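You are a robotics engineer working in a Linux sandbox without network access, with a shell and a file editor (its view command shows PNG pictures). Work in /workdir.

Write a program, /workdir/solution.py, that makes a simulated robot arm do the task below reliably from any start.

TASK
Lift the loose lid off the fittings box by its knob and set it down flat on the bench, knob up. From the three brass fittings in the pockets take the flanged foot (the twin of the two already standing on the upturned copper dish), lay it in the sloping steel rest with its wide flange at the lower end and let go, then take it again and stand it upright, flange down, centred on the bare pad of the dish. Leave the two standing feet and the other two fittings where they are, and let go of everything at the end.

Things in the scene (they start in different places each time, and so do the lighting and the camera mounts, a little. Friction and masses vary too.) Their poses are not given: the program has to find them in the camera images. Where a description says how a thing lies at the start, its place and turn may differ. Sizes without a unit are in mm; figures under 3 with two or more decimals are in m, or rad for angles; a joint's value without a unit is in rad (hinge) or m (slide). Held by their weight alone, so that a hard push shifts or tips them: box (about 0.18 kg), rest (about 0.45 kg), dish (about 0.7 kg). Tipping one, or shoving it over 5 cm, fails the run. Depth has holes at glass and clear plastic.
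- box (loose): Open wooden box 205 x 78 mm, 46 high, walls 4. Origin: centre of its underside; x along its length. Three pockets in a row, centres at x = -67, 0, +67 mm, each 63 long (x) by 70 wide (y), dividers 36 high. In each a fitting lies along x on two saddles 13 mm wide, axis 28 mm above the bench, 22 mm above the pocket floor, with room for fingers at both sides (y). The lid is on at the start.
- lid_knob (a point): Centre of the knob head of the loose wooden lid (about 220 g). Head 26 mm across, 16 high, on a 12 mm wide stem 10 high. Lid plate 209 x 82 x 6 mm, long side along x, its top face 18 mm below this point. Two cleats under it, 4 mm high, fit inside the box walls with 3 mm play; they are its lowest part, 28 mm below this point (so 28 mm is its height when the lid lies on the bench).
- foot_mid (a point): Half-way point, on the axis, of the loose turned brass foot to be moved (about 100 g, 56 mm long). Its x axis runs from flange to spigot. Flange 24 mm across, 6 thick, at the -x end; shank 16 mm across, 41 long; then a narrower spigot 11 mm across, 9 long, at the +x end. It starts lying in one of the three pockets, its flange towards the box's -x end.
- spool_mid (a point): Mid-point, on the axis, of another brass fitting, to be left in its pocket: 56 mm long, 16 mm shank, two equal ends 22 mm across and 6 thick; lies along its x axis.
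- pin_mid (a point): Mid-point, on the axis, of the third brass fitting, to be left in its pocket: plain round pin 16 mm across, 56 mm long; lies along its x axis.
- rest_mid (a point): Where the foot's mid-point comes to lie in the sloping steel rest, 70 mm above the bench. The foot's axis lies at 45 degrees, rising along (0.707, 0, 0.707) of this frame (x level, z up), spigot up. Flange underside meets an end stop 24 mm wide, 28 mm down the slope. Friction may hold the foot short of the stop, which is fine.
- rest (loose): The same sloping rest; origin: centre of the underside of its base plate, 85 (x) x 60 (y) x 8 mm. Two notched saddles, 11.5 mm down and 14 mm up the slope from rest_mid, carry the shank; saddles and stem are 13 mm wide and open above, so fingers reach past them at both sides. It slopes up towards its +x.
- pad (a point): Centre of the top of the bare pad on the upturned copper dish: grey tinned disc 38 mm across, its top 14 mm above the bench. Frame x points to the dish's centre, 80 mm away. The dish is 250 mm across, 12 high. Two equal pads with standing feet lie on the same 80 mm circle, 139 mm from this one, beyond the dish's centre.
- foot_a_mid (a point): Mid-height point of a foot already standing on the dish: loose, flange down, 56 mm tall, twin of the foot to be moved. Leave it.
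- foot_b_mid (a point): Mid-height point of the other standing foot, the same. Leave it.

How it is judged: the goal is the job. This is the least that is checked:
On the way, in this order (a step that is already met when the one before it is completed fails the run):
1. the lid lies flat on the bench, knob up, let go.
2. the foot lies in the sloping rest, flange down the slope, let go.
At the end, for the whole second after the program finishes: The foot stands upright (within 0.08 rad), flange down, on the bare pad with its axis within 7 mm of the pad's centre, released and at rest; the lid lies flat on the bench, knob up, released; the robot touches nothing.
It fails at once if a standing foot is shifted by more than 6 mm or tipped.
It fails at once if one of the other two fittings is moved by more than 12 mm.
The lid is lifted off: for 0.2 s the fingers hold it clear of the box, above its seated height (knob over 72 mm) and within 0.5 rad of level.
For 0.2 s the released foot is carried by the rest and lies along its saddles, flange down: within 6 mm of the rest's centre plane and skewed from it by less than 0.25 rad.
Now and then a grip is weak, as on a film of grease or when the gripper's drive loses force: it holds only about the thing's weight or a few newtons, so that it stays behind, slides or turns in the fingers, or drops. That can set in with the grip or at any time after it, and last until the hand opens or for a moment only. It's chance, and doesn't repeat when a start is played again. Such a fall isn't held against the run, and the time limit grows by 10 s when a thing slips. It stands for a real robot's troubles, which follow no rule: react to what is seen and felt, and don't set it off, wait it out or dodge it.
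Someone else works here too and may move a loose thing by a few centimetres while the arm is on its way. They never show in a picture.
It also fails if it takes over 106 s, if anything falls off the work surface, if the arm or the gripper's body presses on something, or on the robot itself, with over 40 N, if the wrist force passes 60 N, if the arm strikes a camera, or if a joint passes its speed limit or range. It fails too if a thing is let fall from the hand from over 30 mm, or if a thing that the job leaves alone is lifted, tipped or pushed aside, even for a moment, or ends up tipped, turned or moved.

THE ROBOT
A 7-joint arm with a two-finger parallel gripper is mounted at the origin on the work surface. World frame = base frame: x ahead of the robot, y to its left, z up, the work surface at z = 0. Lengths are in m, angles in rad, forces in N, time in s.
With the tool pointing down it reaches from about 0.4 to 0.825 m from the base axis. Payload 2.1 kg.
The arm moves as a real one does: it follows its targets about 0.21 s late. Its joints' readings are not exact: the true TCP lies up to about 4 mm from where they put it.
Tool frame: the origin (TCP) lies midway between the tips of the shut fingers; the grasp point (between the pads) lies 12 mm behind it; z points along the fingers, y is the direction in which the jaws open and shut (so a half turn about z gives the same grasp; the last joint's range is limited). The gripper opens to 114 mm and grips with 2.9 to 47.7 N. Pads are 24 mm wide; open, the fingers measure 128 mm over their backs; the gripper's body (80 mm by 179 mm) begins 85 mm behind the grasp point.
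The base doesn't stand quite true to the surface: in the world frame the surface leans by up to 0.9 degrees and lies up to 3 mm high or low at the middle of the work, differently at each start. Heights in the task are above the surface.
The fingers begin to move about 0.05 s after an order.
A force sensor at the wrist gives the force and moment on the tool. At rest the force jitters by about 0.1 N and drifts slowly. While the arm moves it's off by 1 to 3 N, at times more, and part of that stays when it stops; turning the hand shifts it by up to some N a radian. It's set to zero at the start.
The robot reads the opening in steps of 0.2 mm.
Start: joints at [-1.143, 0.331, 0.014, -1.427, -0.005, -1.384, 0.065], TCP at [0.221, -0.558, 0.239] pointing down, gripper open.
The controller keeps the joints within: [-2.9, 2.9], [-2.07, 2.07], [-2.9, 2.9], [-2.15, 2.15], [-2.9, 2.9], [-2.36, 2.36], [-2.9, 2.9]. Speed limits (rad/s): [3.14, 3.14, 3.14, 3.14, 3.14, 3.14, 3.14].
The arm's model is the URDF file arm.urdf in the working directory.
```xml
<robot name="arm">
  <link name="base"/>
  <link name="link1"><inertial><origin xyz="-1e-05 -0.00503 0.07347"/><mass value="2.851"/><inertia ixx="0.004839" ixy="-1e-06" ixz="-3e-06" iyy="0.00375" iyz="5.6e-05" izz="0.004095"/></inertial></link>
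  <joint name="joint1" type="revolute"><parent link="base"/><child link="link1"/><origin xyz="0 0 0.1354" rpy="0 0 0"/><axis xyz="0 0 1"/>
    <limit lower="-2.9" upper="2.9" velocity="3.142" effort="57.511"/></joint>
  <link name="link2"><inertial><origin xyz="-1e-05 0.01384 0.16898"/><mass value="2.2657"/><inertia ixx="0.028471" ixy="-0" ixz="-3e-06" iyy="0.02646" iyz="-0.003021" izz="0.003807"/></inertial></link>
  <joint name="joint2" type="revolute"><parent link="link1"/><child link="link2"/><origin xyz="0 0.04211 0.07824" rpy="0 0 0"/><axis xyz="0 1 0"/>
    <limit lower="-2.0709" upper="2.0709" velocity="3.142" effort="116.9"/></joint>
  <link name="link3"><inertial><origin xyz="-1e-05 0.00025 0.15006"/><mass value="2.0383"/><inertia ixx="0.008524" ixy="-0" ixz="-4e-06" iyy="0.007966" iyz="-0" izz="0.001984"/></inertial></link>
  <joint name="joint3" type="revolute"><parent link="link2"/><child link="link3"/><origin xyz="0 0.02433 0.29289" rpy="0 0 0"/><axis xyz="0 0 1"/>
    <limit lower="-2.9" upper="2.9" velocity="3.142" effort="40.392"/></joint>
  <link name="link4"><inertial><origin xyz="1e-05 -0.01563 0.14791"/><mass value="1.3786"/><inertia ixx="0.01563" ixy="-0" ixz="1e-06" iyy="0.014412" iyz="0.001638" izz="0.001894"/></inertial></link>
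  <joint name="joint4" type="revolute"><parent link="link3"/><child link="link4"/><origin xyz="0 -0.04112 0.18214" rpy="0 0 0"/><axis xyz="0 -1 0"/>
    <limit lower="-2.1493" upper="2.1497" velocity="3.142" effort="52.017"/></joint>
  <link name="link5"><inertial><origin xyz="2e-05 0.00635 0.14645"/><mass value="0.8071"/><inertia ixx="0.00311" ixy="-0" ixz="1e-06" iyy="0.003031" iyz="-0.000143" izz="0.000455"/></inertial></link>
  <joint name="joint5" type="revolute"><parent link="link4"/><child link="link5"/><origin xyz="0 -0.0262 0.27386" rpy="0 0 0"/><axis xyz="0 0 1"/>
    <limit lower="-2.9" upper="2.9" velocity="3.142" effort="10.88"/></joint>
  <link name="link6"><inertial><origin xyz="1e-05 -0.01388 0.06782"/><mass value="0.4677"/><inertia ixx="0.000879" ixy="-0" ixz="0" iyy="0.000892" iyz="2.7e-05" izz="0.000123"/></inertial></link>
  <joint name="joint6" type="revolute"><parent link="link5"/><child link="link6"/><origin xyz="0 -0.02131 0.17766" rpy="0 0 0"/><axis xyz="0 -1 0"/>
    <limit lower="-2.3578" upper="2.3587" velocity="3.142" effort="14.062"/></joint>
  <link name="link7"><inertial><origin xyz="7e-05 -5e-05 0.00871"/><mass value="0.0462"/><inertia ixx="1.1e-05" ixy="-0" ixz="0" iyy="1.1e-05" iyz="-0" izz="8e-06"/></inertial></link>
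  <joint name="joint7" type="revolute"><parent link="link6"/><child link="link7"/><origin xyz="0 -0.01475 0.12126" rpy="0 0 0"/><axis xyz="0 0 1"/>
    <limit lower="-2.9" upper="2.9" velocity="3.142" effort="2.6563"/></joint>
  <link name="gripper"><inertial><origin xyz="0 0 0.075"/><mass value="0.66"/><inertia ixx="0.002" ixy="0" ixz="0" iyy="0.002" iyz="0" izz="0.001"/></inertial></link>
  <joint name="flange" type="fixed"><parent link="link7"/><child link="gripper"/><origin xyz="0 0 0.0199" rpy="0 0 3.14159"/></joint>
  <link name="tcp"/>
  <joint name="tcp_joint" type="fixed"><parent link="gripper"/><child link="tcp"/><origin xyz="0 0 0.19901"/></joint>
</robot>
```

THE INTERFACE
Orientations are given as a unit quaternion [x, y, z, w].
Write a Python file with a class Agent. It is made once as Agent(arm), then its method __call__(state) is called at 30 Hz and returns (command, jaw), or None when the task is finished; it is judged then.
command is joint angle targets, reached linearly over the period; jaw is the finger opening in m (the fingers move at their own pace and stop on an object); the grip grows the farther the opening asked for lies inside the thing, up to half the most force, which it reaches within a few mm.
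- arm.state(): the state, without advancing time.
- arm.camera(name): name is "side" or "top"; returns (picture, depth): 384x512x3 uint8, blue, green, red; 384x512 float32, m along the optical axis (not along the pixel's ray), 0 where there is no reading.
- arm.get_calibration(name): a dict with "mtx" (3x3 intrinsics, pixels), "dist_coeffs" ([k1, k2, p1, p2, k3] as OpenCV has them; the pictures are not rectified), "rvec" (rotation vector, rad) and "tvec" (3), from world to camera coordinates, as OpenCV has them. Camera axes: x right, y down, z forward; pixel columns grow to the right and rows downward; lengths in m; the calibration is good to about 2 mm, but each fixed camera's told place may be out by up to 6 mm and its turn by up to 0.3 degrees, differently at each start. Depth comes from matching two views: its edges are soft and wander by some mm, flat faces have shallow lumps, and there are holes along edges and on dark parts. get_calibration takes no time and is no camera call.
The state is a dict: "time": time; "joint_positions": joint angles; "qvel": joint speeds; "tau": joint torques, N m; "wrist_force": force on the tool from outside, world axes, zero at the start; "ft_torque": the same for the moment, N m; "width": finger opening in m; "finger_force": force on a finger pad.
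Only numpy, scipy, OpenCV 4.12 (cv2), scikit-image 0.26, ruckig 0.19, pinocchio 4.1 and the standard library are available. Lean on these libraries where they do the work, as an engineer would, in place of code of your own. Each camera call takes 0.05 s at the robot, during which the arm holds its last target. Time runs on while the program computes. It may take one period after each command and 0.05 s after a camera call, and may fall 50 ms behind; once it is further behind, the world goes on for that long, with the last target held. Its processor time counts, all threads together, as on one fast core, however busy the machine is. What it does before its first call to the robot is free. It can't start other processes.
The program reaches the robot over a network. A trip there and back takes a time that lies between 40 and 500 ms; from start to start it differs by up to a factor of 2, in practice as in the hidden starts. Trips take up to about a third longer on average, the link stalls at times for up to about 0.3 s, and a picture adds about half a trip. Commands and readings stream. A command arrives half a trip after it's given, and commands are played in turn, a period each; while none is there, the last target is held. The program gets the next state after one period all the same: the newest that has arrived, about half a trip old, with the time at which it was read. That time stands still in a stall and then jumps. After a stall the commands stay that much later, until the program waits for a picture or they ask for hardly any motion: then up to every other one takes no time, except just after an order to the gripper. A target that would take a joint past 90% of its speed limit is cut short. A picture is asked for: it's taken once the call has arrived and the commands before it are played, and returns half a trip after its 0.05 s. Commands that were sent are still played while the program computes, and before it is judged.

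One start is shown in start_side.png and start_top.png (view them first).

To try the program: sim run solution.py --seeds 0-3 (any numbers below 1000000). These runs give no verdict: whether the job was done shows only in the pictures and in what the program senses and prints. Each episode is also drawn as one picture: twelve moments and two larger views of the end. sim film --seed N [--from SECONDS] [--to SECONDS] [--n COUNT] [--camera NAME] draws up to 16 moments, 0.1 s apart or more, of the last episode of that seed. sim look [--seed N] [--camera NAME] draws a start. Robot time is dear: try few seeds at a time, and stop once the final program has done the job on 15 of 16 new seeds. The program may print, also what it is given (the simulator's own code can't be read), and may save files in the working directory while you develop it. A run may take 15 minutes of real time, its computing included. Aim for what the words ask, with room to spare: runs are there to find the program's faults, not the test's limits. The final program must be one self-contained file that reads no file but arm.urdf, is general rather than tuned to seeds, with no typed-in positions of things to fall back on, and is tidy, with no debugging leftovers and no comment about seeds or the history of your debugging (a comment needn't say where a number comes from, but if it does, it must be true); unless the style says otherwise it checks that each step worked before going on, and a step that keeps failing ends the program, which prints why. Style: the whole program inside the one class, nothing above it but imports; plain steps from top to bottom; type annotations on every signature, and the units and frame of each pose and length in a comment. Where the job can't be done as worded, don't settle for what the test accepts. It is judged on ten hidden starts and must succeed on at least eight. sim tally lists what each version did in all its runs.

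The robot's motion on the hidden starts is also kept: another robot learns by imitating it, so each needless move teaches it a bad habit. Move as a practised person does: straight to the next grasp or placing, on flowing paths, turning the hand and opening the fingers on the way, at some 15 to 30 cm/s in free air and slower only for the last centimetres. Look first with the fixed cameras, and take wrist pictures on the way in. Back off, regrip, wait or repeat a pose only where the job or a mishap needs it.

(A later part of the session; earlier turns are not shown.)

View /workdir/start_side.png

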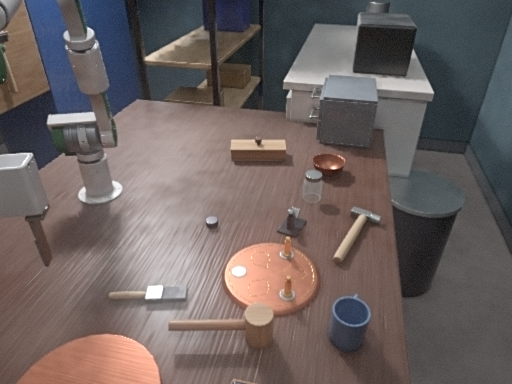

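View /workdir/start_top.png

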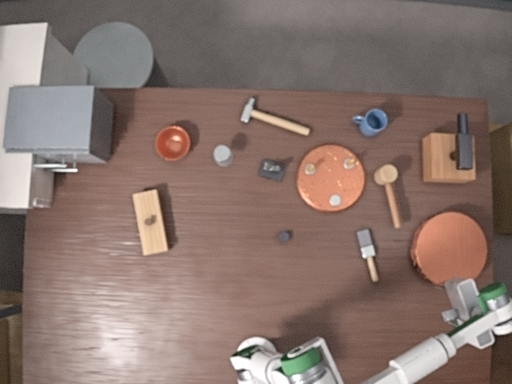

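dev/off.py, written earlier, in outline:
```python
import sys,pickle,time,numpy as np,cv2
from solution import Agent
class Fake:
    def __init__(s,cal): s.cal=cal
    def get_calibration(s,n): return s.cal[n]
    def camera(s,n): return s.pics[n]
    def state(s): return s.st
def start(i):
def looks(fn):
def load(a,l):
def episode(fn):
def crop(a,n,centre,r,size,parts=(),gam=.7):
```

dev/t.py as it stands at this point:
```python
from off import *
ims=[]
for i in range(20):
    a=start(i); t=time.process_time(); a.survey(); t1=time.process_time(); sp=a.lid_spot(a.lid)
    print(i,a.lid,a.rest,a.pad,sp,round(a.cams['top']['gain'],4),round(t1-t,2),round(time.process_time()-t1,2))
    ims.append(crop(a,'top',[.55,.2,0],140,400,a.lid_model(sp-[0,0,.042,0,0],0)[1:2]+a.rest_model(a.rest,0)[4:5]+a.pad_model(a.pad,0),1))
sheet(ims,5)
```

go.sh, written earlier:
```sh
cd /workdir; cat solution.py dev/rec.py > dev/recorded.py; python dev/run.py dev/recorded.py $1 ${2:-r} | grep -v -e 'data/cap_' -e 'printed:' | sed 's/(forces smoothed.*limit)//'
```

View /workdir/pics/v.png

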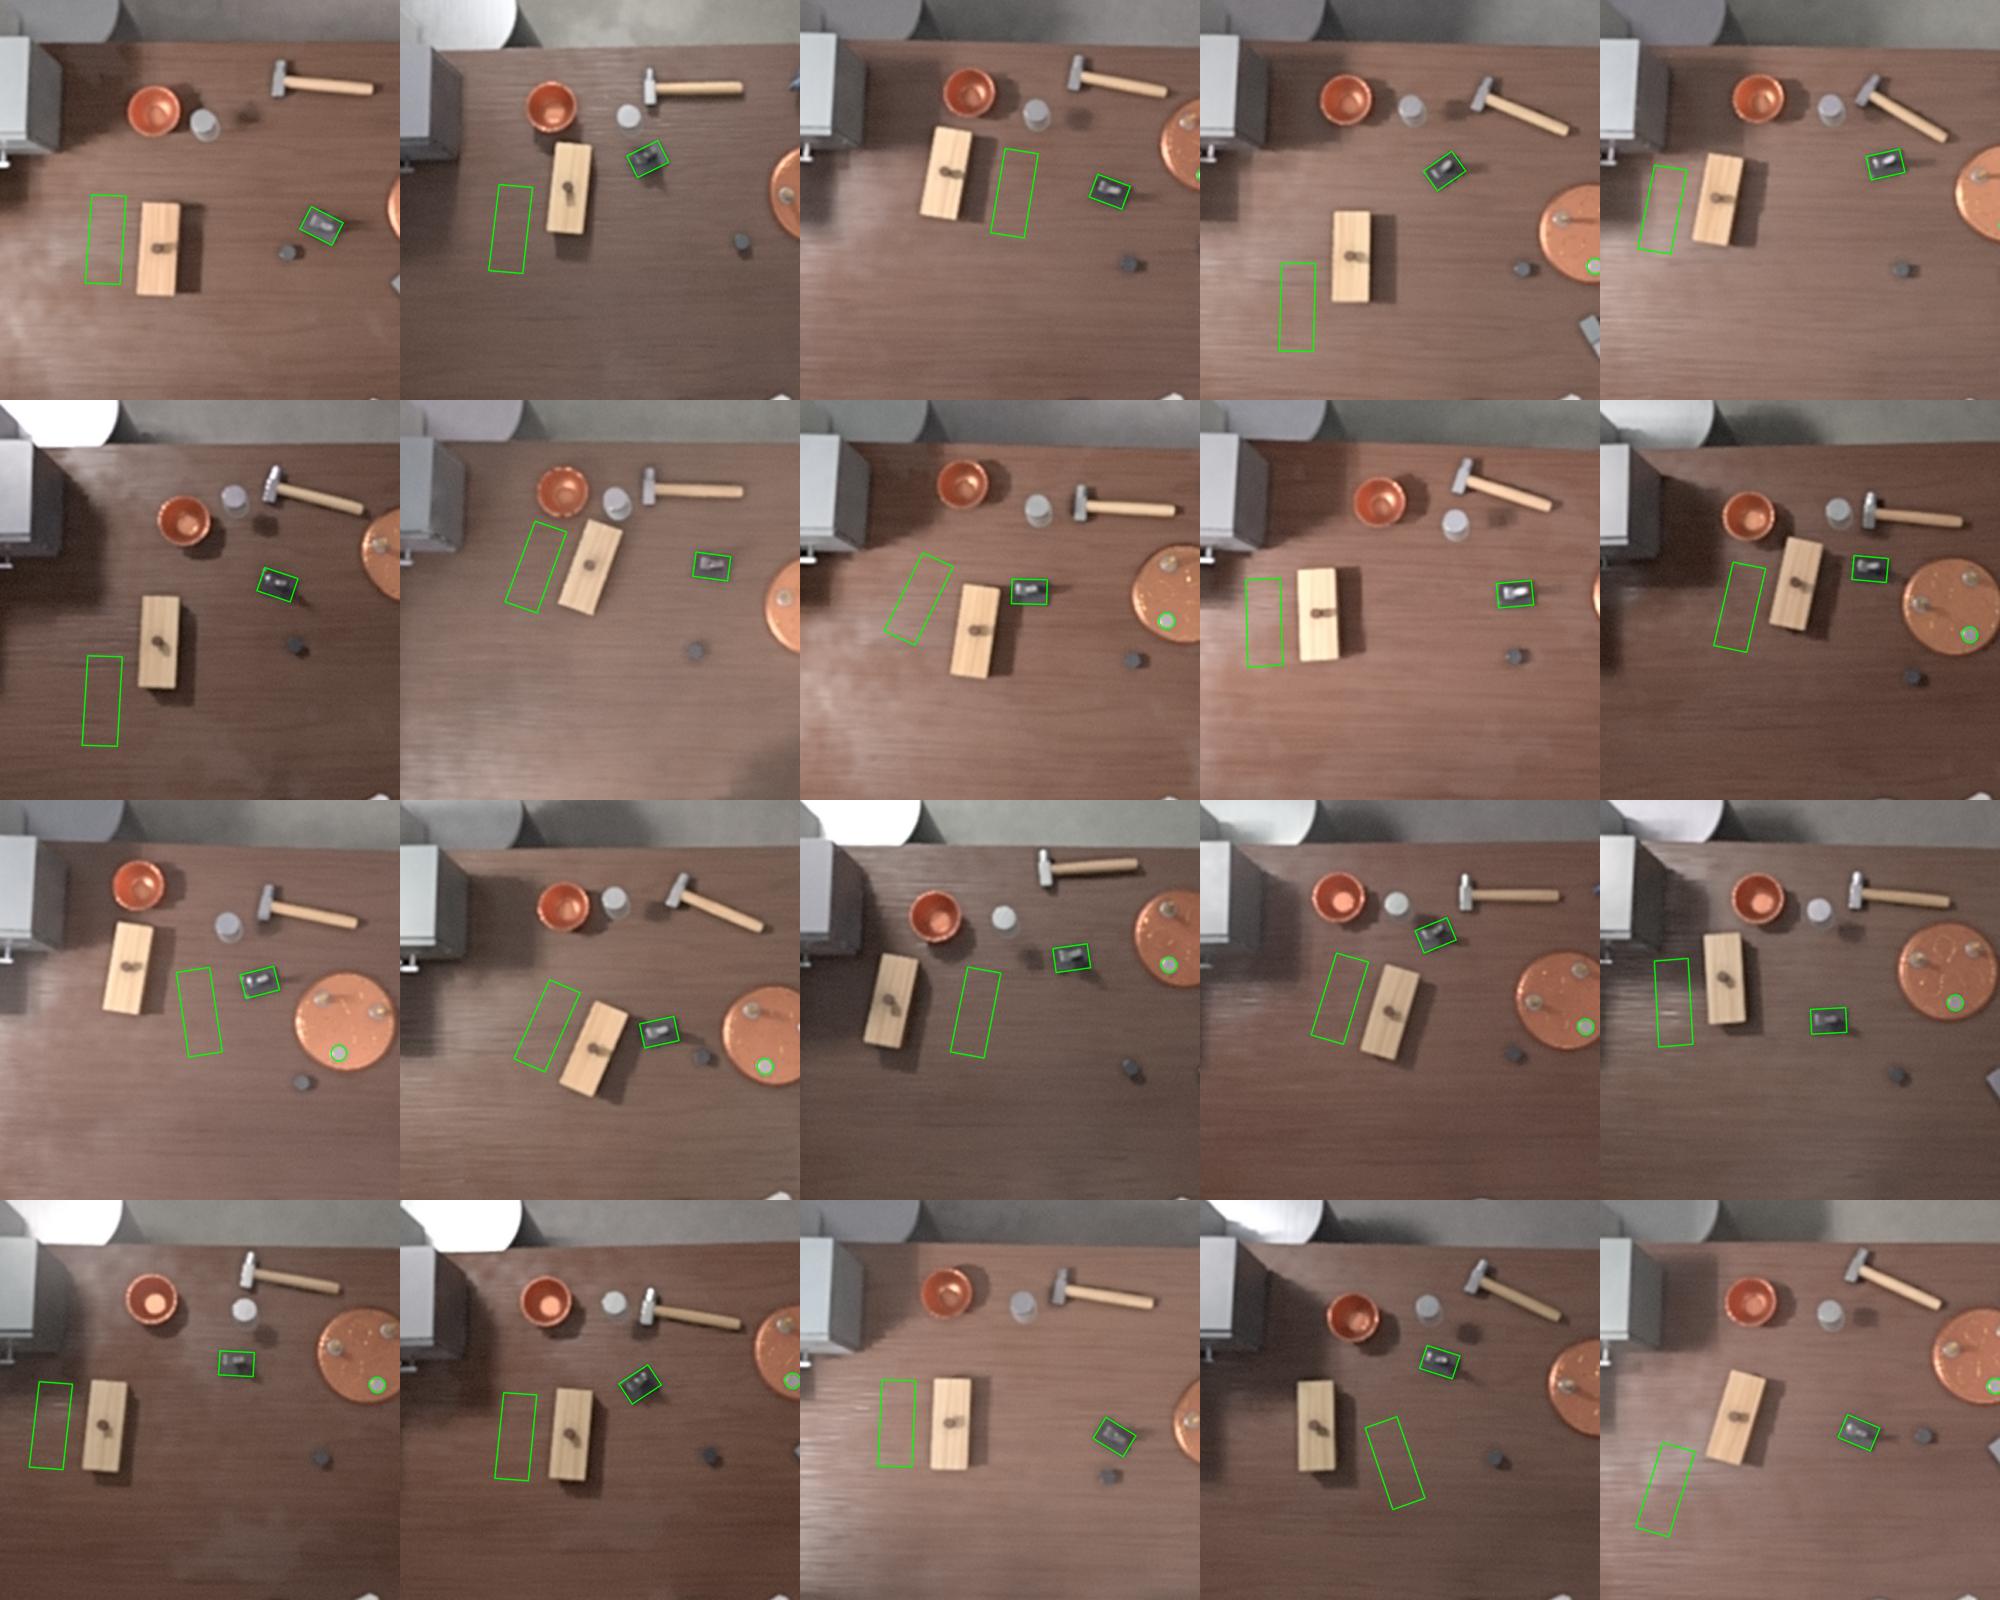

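```bash
cd /workdir; bash dev/go.sh 0-5 a
```

```text
seed 0: ran (20.74 s, 0.66 s of it while the program computed)
  peaks : {'wrist_N': 12.52, 'joint_speed': 0.44}
      5.3 s  hand [0.5 8.3 4.4] 0.52
      5.3 s  lid [ 0.4319  0.2882  0.     -0.0443  0.    ] 0.78
      7.4 s  grip 0.0254 23.9 [-3.5 -1.2 -0.9]
     10.3 s  touch [-0.     -0.     -0.0003  0.      0.    ]
     13.6 s  hand [ 4.9 -8.1  3.8] 0.38
     16.8 s  hand [-4.2  3.7 -6.2] 0.44
     19.2 s  hand [-0.2  1.5  0.3] 0.67
seed 1: ran (21.02 s, 0.54 s of it while the program computed)
  peaks : {'wrist_N': 8.83, 'joint_speed': 0.51}
      5.4 s  hand [-4.9 -0.6  0.2] 0.61
      5.4 s  lid [ 0.5761  0.2686  0.     -0.1056  0.    ] 0.86
      7.5 s  grip 0.0254 23.9 [-0.6  1.6  2. ]
     10.5 s  touch [0. 0. 0. 0. 0.]
     13.9 s  hand [1.8 3.  1.5] 0.81
     16.4 s  hand [2.5 2.7 3. ] 0.82
     19.6 s  hand [ 1.2  2.3 -2.9] 0.67
seed 2: ran (19.41 s, 0.68 s of it while the program computed)
  peaks : {'wrist_N': 11.77, 'joint_speed': 0.42}; upsets: ['rest was moved 19 mm at 14.8 s']
      5.3 s  hand [3.6 0.5 4. ] 0.25
      5.3 s  lid [ 0.6092  0.3249  0.     -0.1409  0.    ] 0.83
      7.3 s  grip 0.0254 23.9 [-0.6 -0.6  0.8]
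     10.1 s  touch [ 0.0001 -0.      0.0006  0.      0.    ]
     13.0 s  hand [ 0.8 -2.3  2.1] 0.42
     15.8 s  hand [ 2.3  5.1 -1.8] 0.52
     18.0 s  hand [-2.1  4.3 -3.3] 0.52
seed 3: ran (19.12 s, 0.65 s of it while the program computed)
  peaks : {'wrist_N': 11.27, 'joint_speed': 0.48}; upsets: ['rest was moved 25 mm at 3.5 s']
      4.9 s  hand [ 0.6  7.2 -6.9] 0.34
      4.9 s  lid [0.4084 0.3039 0.     0.0233 0.    ] 0.83
      6.8 s  grip 0.0254 23.9 [0.4 0.5 3.7]
      9.6 s  touch [-0.0001  0.      0.0009  0.      0.    ]
     12.5 s  hand [ 1.5 -8.4  3.8] 0.34
     14.7 s  hand [0.3 6.1 0. ] 0.44
     17.6 s  hand [ 1.6 -7.1  0.9] 0.42
seed 4: ran (20.54 s, 0.67 s of it while the program computed)
  peaks : {'wrist_N': 8.24, 'joint_speed': 0.33}
      5.7 s  hand [-3.7 11.5 -5.2] 0.25
      5.7 s  lid [ 0.5431  0.389   0.     -0.1361  0.    ] 0.82
      7.6 s  grip 0.0254 23.9 [2.  0.4 1.4]
     10.5 s  touch [-0.     -0.0001 -0.0001  0.      0.    ]
     13.6 s  hand [ 2.  -7.5  3.1] 0.35
     16.5 s  hand [2.2 0.5 3.4] 0.61
     19.1 s  hand [-0.1 -3.8 -3.5] 0.55
seed 5: ran (20.69 s, 0.59 s of it while the program computed)
  peaks : {'wrist_N': 17.39, 'joint_speed': 0.43}
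      5.3 s  hand [-2.2 -1.5  0.2] 0.55
      5.3 s  lid [ 0.4483  0.2899  0.     -0.0477  0.    ] 0.85
      7.3 s  grip 0.0254 23.9 [-1.2 -1.2 -0. ]
     10.4 s  touch [-0.0001  0.0001  0.      0.      0.    ]
     13.6 s  hand [-0.3  0.8  0.1] 0.69
     16.6 s  hand [ 2.5 -4.1  5.5] 0.71
     19.2 s  hand [ 0.7  4.3 -4.4] 0.62
seed 0 drawn, picture: /workdir/pics/film_27_0.png
seed 1 drawn, picture: /workdir/pics/film_27_1.png
seed 2 drawn, picture: /workdir/pics/film_27_2.png
seed 3 drawn, picture: /workdir/pics/film_27_3.png
seed 4 drawn, picture: /workdir/pics/film_27_4.png
seed 5 drawn, picture: /workdir/pics/film_27_5.png
6 run
```

```bash
cd /workdir; export OMP_NUM_THREADS=1; cat > dev/t.py <<'E'
from off import *
ims=[];box=[]
for i in range(6):
    a,L,d=episode(f'a{i}')
    for k in (1,3,4,5):
        load(a,L[k]); a.base=L[k]['cmd'][4].copy(); H=a.hand_frame(a.state['joint_positions']); print(i,k,(H[:3,3]-L[k]['cmd'][3][:3])*1000,(a.hand_frame(L[k]['st_top']['joint_positions'])[:3,3]-L[k]['cmd'][3][:3])*1000,end=' ')
        a.sight_hand(); H=a.hand_frame(a.state['joint_positions'])
        for n in a.BOTH: ims.append(crop(a,n,(H@[0,0,.13,1]),48,250,a.body_model(H,eye(a,n))))
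    load(a,L[2])
    for n in a.BOTH: box.append(crop(a,n,a.lid+[0,0,.03,0,0],40,480,gam=.9))
sheet(ims,8); sheet(box,4,'w')
E
python dev/t.py
```

View /workdir/pics/v.png

View /workdir/pics/w.png

```text
0 1 [-0.242  0.166  0.007] [-0.883 -0.916  0.317]   5.3 s  hand [0.5 8.3 4.4] 0.52
0 3 [-1.061  2.256 -0.032] [-0.752  4.768  0.823]  13.6 s  hand [ 4.9 -8.1  3.8] 0.38
0 4 [ 0.256  1.7   -0.005] [0.138 0.732 0.746]  16.8 s  hand [-4.2  3.7 -6.2] 0.44
0 5 [0.041 0.66  0.062] [-2.054  0.657  0.708]  19.2 s  hand [-0.2  1.5  0.3] 0.67
1 1 [-0.095  0.018  0.001] [-1.343 -0.599  0.237]   5.4 s  hand [-4.9 -0.6  0.2] 0.61
1 3 [-0.915  2.018 -0.116] [-2.201  3.549  0.239]  13.9 s  hand [1.8 3.  1.5] 0.81
1 4 [ 0.071 -0.154  0.247] [ 0.325 -0.253  1.653]  16.4 s  hand [2.5 2.7 3. ] 0.82
1 5 [-0.385 -0.086 -0.118] [0.3   2.546 0.47 ]  19.6 s  hand [ 1.2  2.3 -2.9] 0.67
2 1 [-0.122  0.088  0.138] [-0.821  0.258  0.607]   5.3 s  hand [3.6 0.5 4. ] 0.25
2 3 [-0.098  0.233  0.286] [-0.226 -0.763  1.204]  13.0 s  hand [ 0.8 -2.3  2.1] 0.42
2 4 [0.135 1.076 0.374] [0.359 0.69  1.069]  15.8 s  hand [ 2.3  5.1 -1.8] 0.52
2 5 [-1.146  0.107  0.61 ] [-4.142  0.451  1.875]  18.0 s  hand [-2.1  4.3 -3.3] 0.52
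3 1 [ 0.248 -0.929  0.065] [-0.841 -2.081  0.486]   4.9 s  hand [ 0.6  7.2 -6.9] 0.34
3 3 [-0.628  3.336  0.46 ] [-0.893  2.17   1.941]  12.5 s  hand [ 1.5 -8.4  3.8] 0.34
3 4 [-0.123  0.394  0.248] [-0.968  1.801  0.739]  14.7 s  hand [0.3 6.1 0. ] 0.44
3 5 [ 62.696 -16.383  49.331] [ 59.783 -19.668  50.661]  17.6 s  hand [ 1.6 -7.1  0.9] 0.42
4 1 [-0.169 -0.195  0.205] [-2.032 -1.912  0.487]   5.7 s  hand [-3.7 11.5 -5.2] 0.25
4 3 [-0.835  1.174 -0.02 ] [-0.994  2.465  0.466]  13.6 s  hand [ 2.  -7.5  3.1] 0.35
4 4 [0.031 0.402 0.071] [0.028 1.144 1.042]  16.5 s  hand [2.2 0.5 3.4] 0.61
4 5 [0.311 0.569 0.096] [1.336 2.571 0.524]  19.1 s  hand [-0.1 -3.8 -3.5] 0.55
5 1 [-0.25  -0.015  0.091] [-1.147 -1.935  0.639]   5.3 s  hand [-2.2 -1.5  0.2] 0.55
5 3 [-0.847  1.895  0.015] [-1.667  3.177  0.694]  13.6 s  hand [-0.3  0.8  0.1] 0.69
5 4 [-0.048  1.687  0.353] [-0.052 -0.346  1.399]  16.6 s  hand [ 2.5 -4.1  5.5] 0.71
5 5 [0.201 1.147 0.054] [-2.181  0.003  1.055]  19.2 s  hand [ 0.7  4.3 -4.4] 0.62
```

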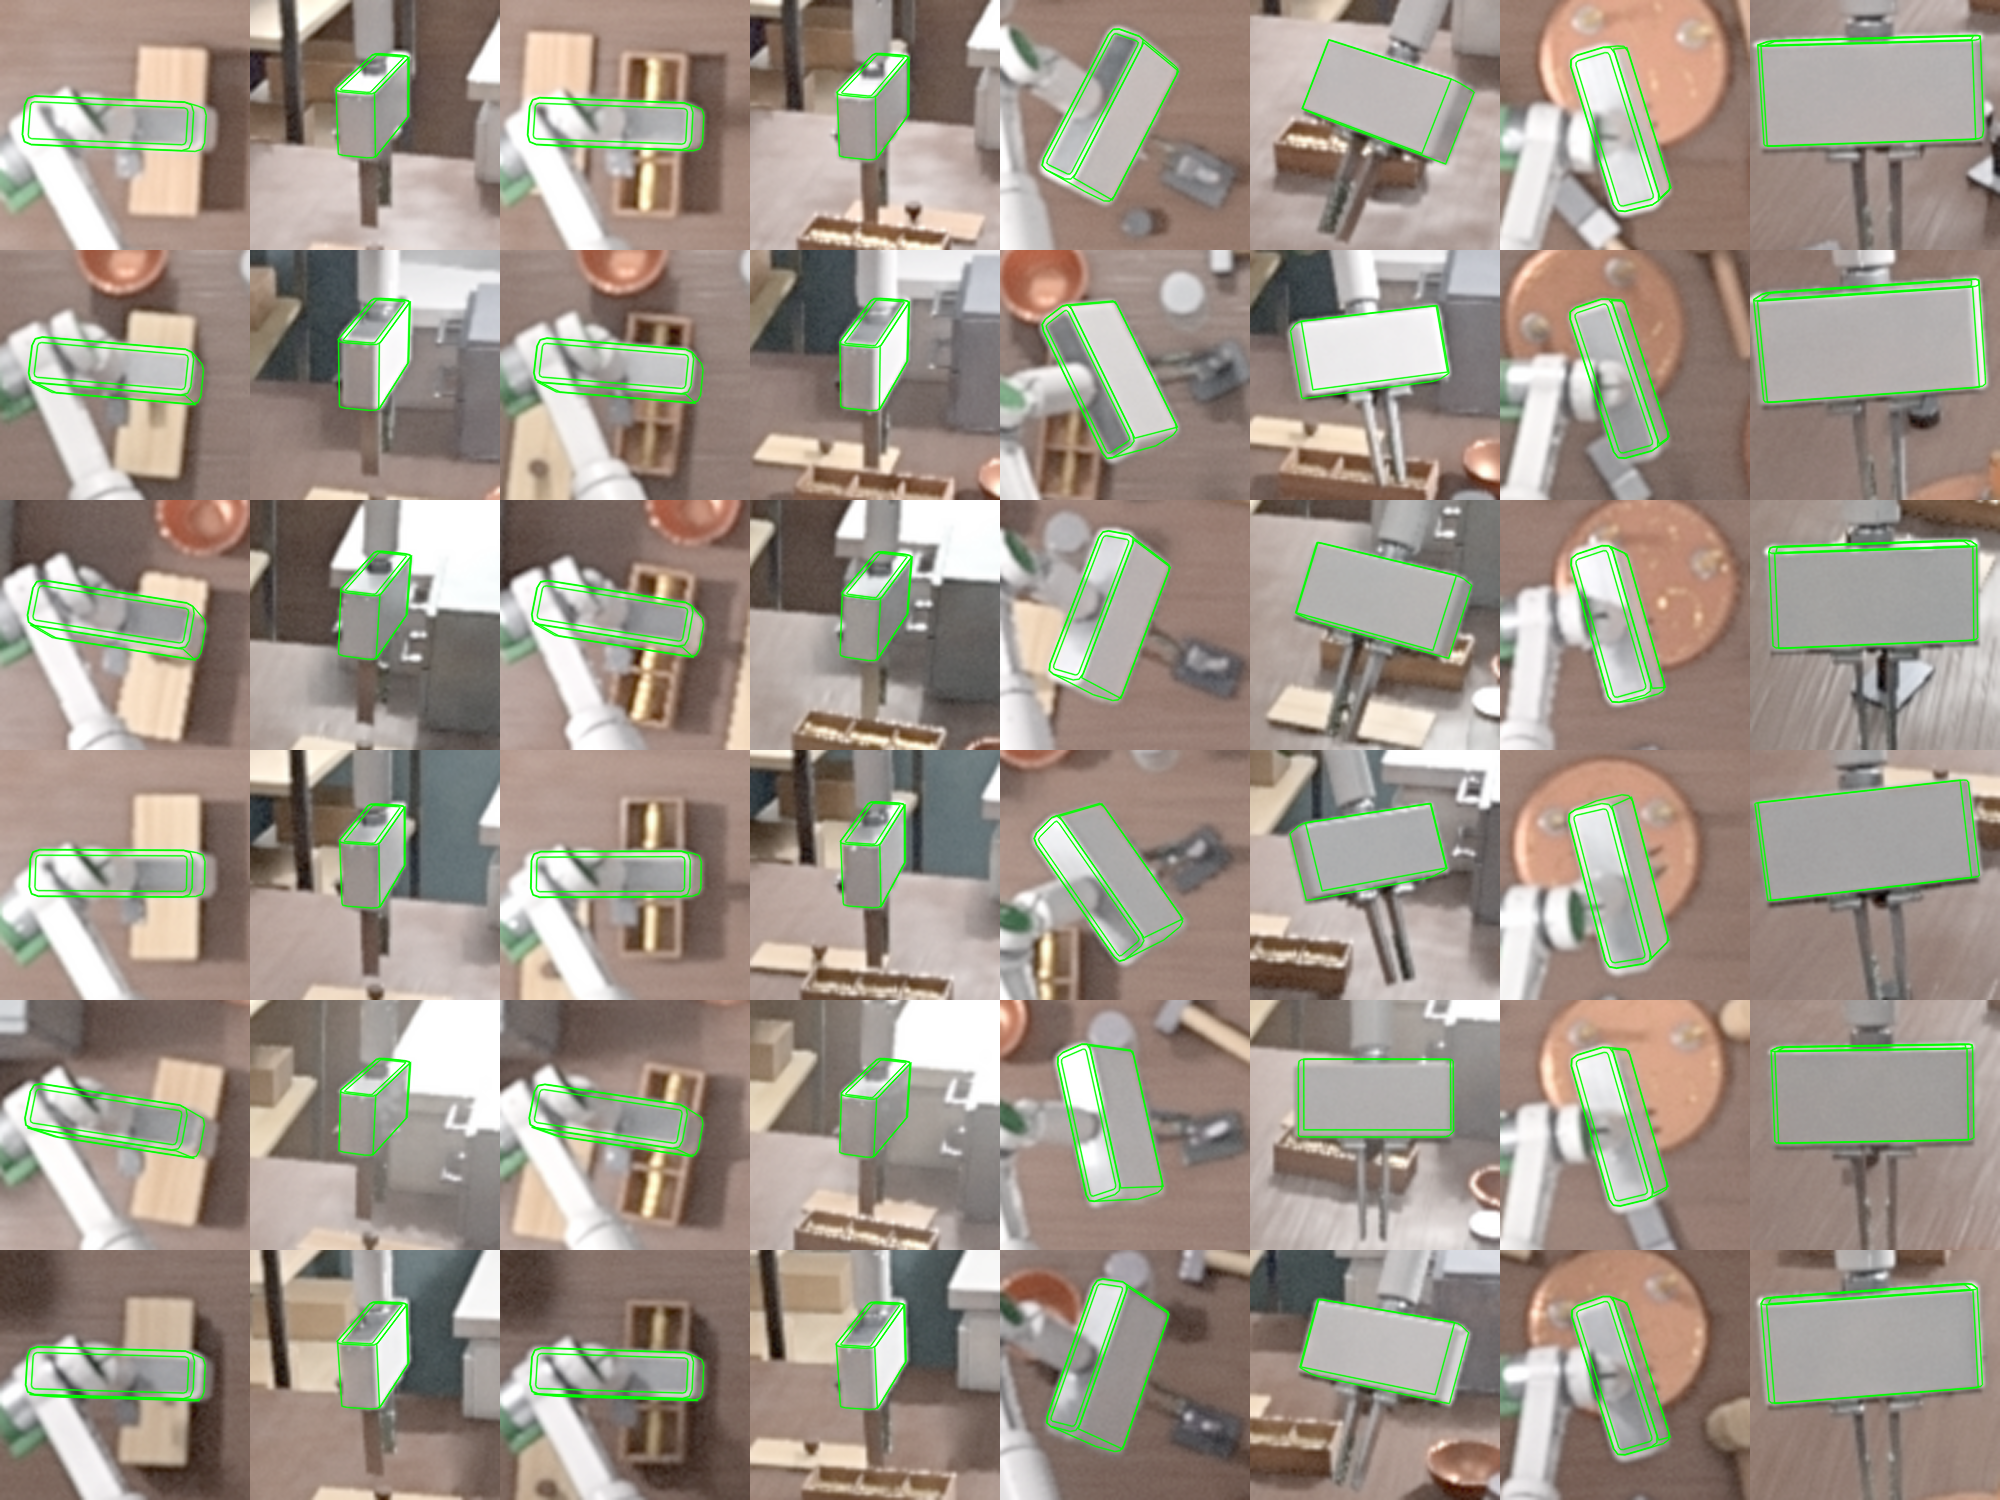

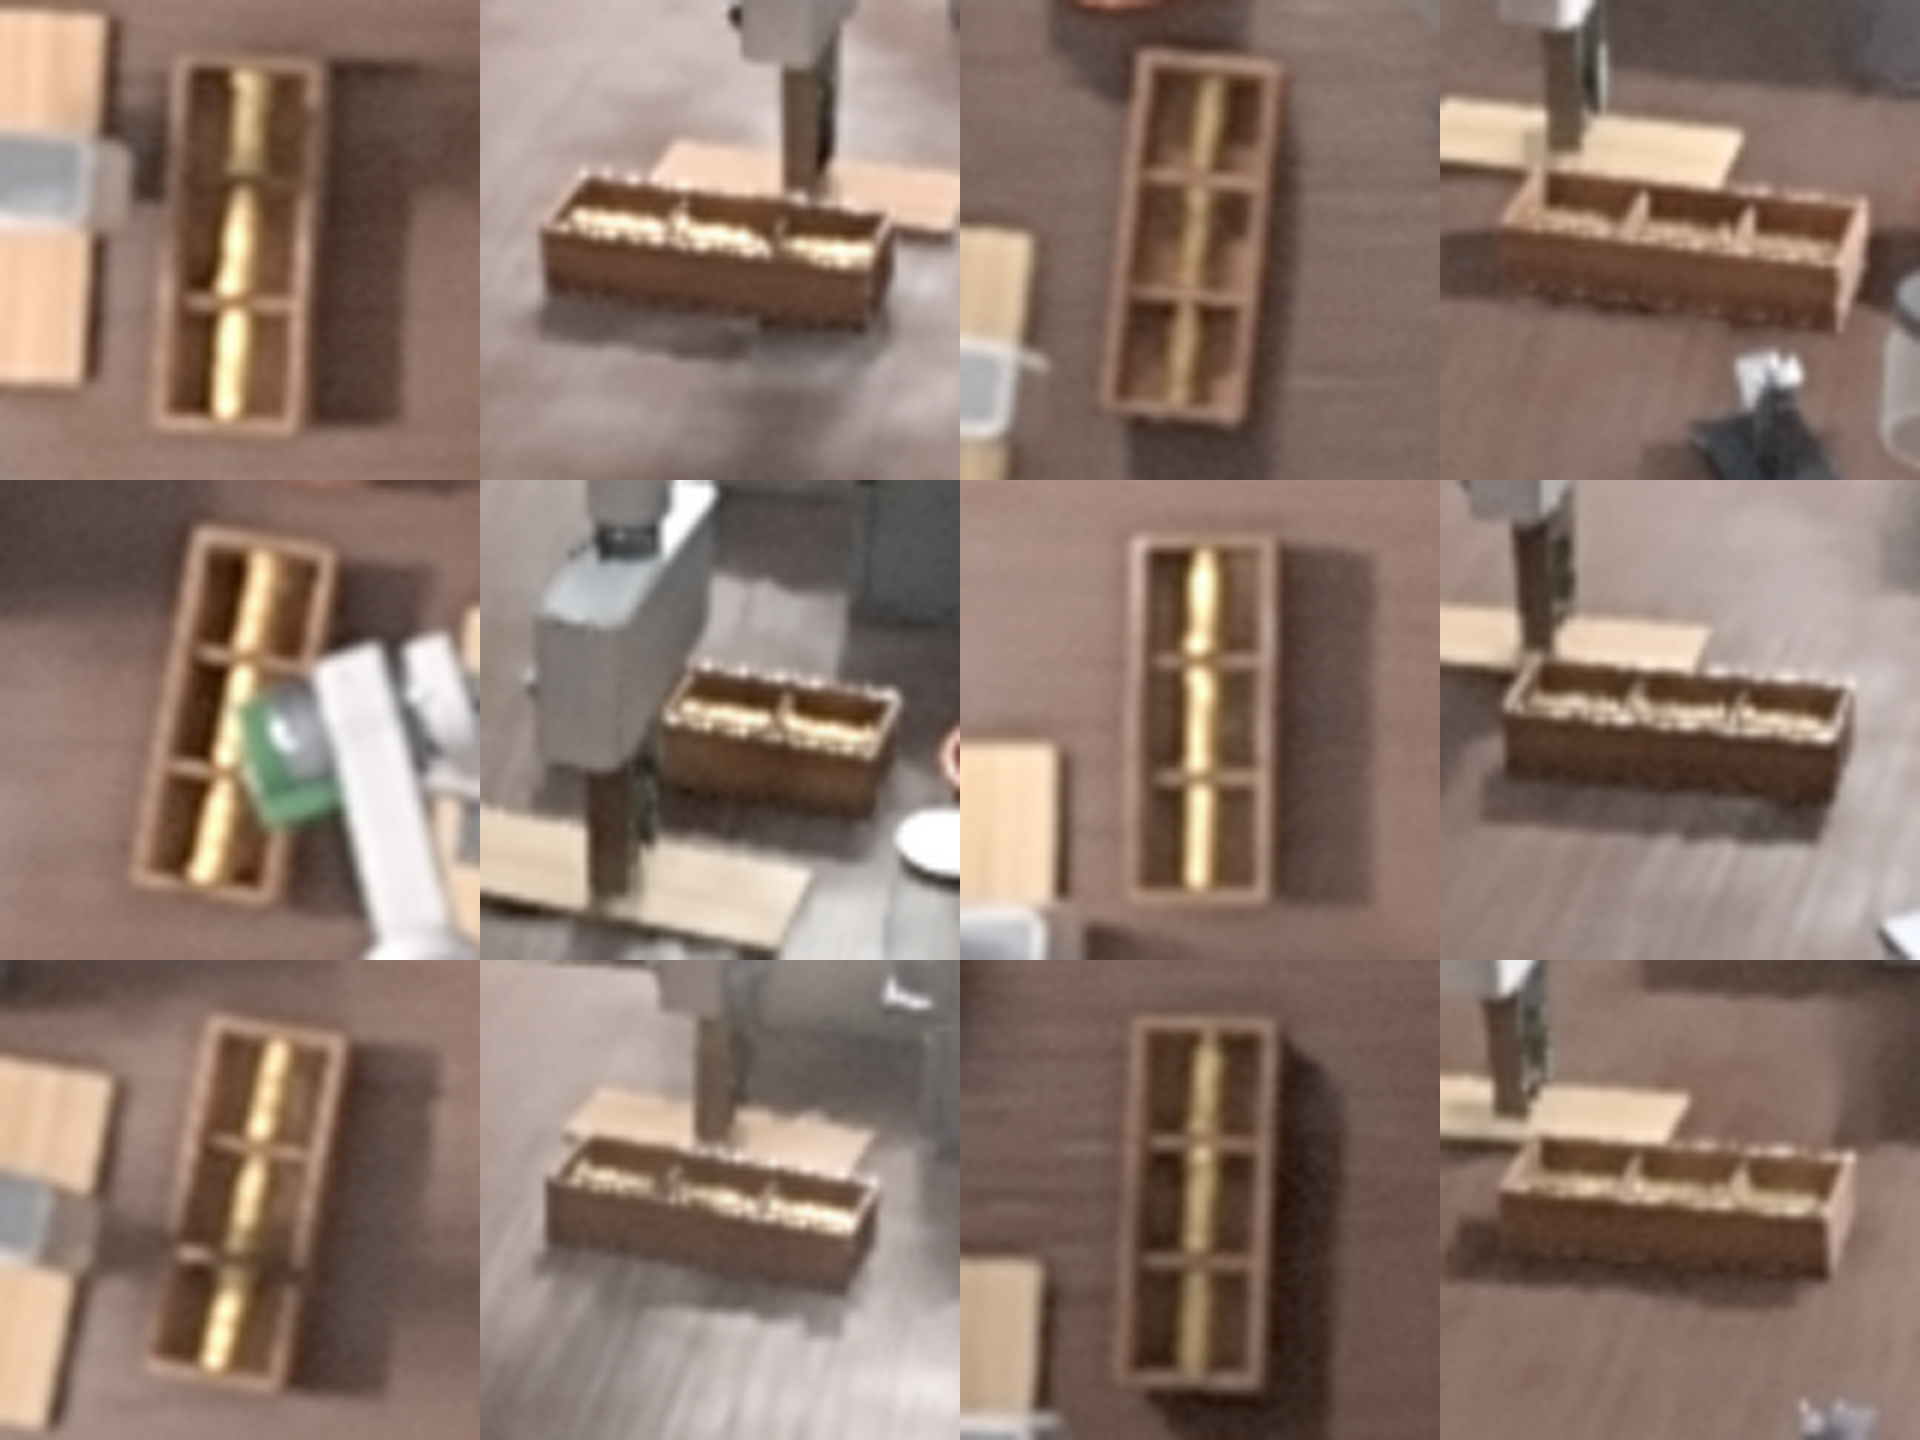

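```bash
cd /workdir; export OMP_NUM_THREADS=1; cat > dev/t.py <<'E'
from off import *
d=pickle.load(open('../data/e3.pkl' if 0 else '/workdir/data/e3.pkl','rb')); a=Agent(Fake(d['cal']))
L=[{'pics':{n:p[n] for n in a.BOTH},'st':p['state']} for p in d['pics']]
load(a,L[0]); a.survey(); base=a.base.copy()
def faces(H,shift,names):
    out=[]
    for n in names:
        P=a.cloud(n); e=(eye(a,n)-H[:3,3]-shift)@H[:3,:3]*1000
        sx,sy=np.sign(e[:2])
        for ax,part in ((0,a.block((sx*a.HX,),(-72,72),(a.Z0+8,a.Z1-8))),(1,a.block((-12,12),(sy*a.HY,),(a.Z0+8,a.Z1-8))),(2,a.block((-15,15),(-78,78),(a.Z1,)))):
            Q=a.placed(H,[part])[0]+shift; w=a.window(n,[Q]); m=a.fill(n,Q,w)>.99; r=((P[w][m]-Q[0])@H[:3,ax])*1000*(sx,sy,1)[ax]; r=r[abs(r)<12]
            c=e-part.mean(0)*1000; c=c[ax]*(sx,sy,1)[ax]/np.linalg.norm(c)
            if len(r)>20 and c>.25: out.append(f'{n}{"xyz"[ax]} {np.median(r):.1f}({len(r)})')
    return out
ims=[]
for k in range(1,9):
    load(a,L[k]); a.base=base.copy(); H=a.hand_frame(a.state['joint_positions']); names=['side'] if k<6 else a.BOTH
    model=lambda s,e:a.body_model(a.frame(s)@H,e); cov=a.placed(H,[a.drum(24,(199,340))])
    s,_=a.search(model,[np.zeros(5)],a.grid(.008,.008),names,cov); s=a.fit(model,s,[.005]*3+[0,0],names,cov); print(k,s[:3]*1000,faces(H,s[:3],names))
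    if k in(2,3,5):
        H2=a.frame(s)@H; w=a.state['width']*500; parts=a.body_model(H2,eye(a,'side'))+a.placed(H2,[a.block((-12,12),(g*w,g*(w+7)),(0,100)) for g in(-1,1)])
        ims+=[crop(a,'side',H2@[0,0,.105,1],98,950,parts)]
        if k==5: ims+=[crop(a,'side',H2@[0,0,.105,1],98,950)]
sheet(ims,2)
for i in range(6):
    a,L,d=episode(f'a{i}'); base=a.base.copy()
    for k in (1,3,4,5):
        load(a,L[k]); a.base=base.copy(); Hs={n:a.hand_frame(L[k]['st_'+n]['joint_positions']) for n in a.BOTH}; H=Hs['side']
        model=lambda s,e:a.body_model(a.frame(s)@Hs['top' if e[2]>1 else 'side'],e); cov=a.placed(H,[a.drum(24,(199,340))])
        s,_=a.search(model,[np.zeros(5)],a.grid(.012,.008),a.BOTH,cov); s=a.fit(model,s,[.01]*3+[0,0],a.BOTH,cov); print(i,k,s[:3]*1000,faces(Hs['top'],s[:3],['top']),faces(H,s[:3],['side']))
E
python dev/t.py
```

View /workdir/pics/v.png

```text
1 [-2.926  5.357 -3.11 ] ['sidex 1.5(2115)', 'sidey 8.4(1236)', 'sidez 4.0(1057)']
2 [ 2.018 -5.324  2.242] ['sidex -5.8(6706)', 'sidez -1.7(1303)']
3 [ 3.371 -6.544  2.927] ['sidex -7.7(7167)', 'sidez -2.4(1263)']
4 [ 3.338 -6.403  2.892] ['sidex -7.6(7155)', 'sidez -2.3(1285)']
5 [ 5.317 -2.879 -0.485] ['sidex -4.3(6151)']
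6 [ 3.919  0.322 -2.915] ['topx -1.3(659)', 'topz -2.3(214)', 'sidex -2.1(976)']
7 [ 6.213  1.47  -2.482] ['topz 0.9(152)', 'sidex -0.3(1249)', 'sidez 0.3(168)']
8 [ 2.901 -1.531 -4.359] ['topz -3.8(202)', 'sidey -0.6(113)', 'sidez 1.7(74)']
0 1 [0.995 8.557 4.526] ['topz 0.9(192)'] ['sidex -0.7(115)', 'sidey 5.3(113)', 'sidez 0.8(68)']
0 3 [ 5.278 -1.736  8.339] ['topz -1.9(207)'] ['sidey -4.8(110)', 'sidez -2.2(79)']
0 4 [1.686 5.084 1.371] ['topx -3.5(525)', 'topz 3.9(275)'] ['sidex 3.4(963)', 'sidey 2.0(69)']
0 5 [0.964 5.025 2.613] ['topz 2.0(344)'] ['sidex 2.2(2091)']
1 1 [-3.974 -0.351  1.272] ['topz 0.8(221)'] ['sidey -4.9(93)', 'sidez 3.3(102)']
1 3 [-2.313  0.332  3.049] ['topz 1.3(210)'] ['sidey -5.4(117)', 'sidez 1.2(94)']
1 4 [-0.579  5.946  4.299] ['topx -3.7(552)', 'topz 0.1(271)'] ['sidex -5.3(830)']
1 5 [0.89  5.478 3.163] ['topz 3.2(295)'] ['sidex -3.9(2181)']
2 1 [4.018 0.246 4.412] ['topz 3.1(199)'] ['sidey -2.4(115)', 'sidez 1.2(80)']
2 3 [ 4.549 -0.884  6.093] ['topz -0.7(198)'] ['sidey -5.0(100)', 'sidez 4.3(91)']
2 4 [6.716 3.962 3.917] ['topx -2.3(552)', 'topz 0.4(245)'] ['sidex -0.8(1048)']
2 5 [5.12  6.857 1.588] ['topz 5.0(295)'] ['sidex 3.4(1861)']
3 1 [ 1.601  7.413 -6.151] ['topz -0.6(155)'] ['sidey 5.4(127)', 'sidez 3.1(73)']
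3 3 [ 2.271 -1.187 -2.893] ['topz -1.0(186)'] ['sidey -2.0(117)', 'sidez 0.7(86)']
3 4 [ 3.145  3.902 -2.385] ['topx -0.7(573)', 'topz -2.4(265)'] ['sidex -0.1(818)', 'sidey 4.5(27)']
3 5 [ 3.956 -0.011 -3.192] ['topx -2.5(186)', 'topz 3.2(355)'] ['sidex -0.8(1973)']
4 1 [-2.93   7.545 -3.922] ['topy 6.9(34)', 'topz 1.5(161)'] ['sidex -2.2(135)', 'sidey 6.8(91)', 'sidez 3.2(59)']
4 3 [-1.594  2.4   -1.703] ['topz 0.4(194)'] ['sidey -1.9(89)', 'sidez 2.8(77)']
4 4 [0.567 4.103 1.466] ['topx 0.4(559)', 'topz -2.1(252)'] ['sidex -0.9(953)']
4 5 [ 0.29  -1.024 -1.708] ['topz 1.5(314)'] ['sidex -4.9(1743)']
5 1 [-1.587 -6.051  1.364] ['topz -1.2(213)'] ['sidey -5.4(109)', 'sidez 2.4(84)']
5 3 [-1.877 -3.263  1.175] ['topz 1.5(195)'] ['sidey -1.3(106)', 'sidez -1.0(87)']
5 4 [-0.103 -2.284  4.683] ['topx -2.5(646)', 'topz -1.9(248)'] ['sidex -4.6(910)', 'sidey 1.2(34)']
5 5 [0.902 0.06  0.97 ] ['topz -0.3(306)'] ['sidex -1.1(2017)']
```

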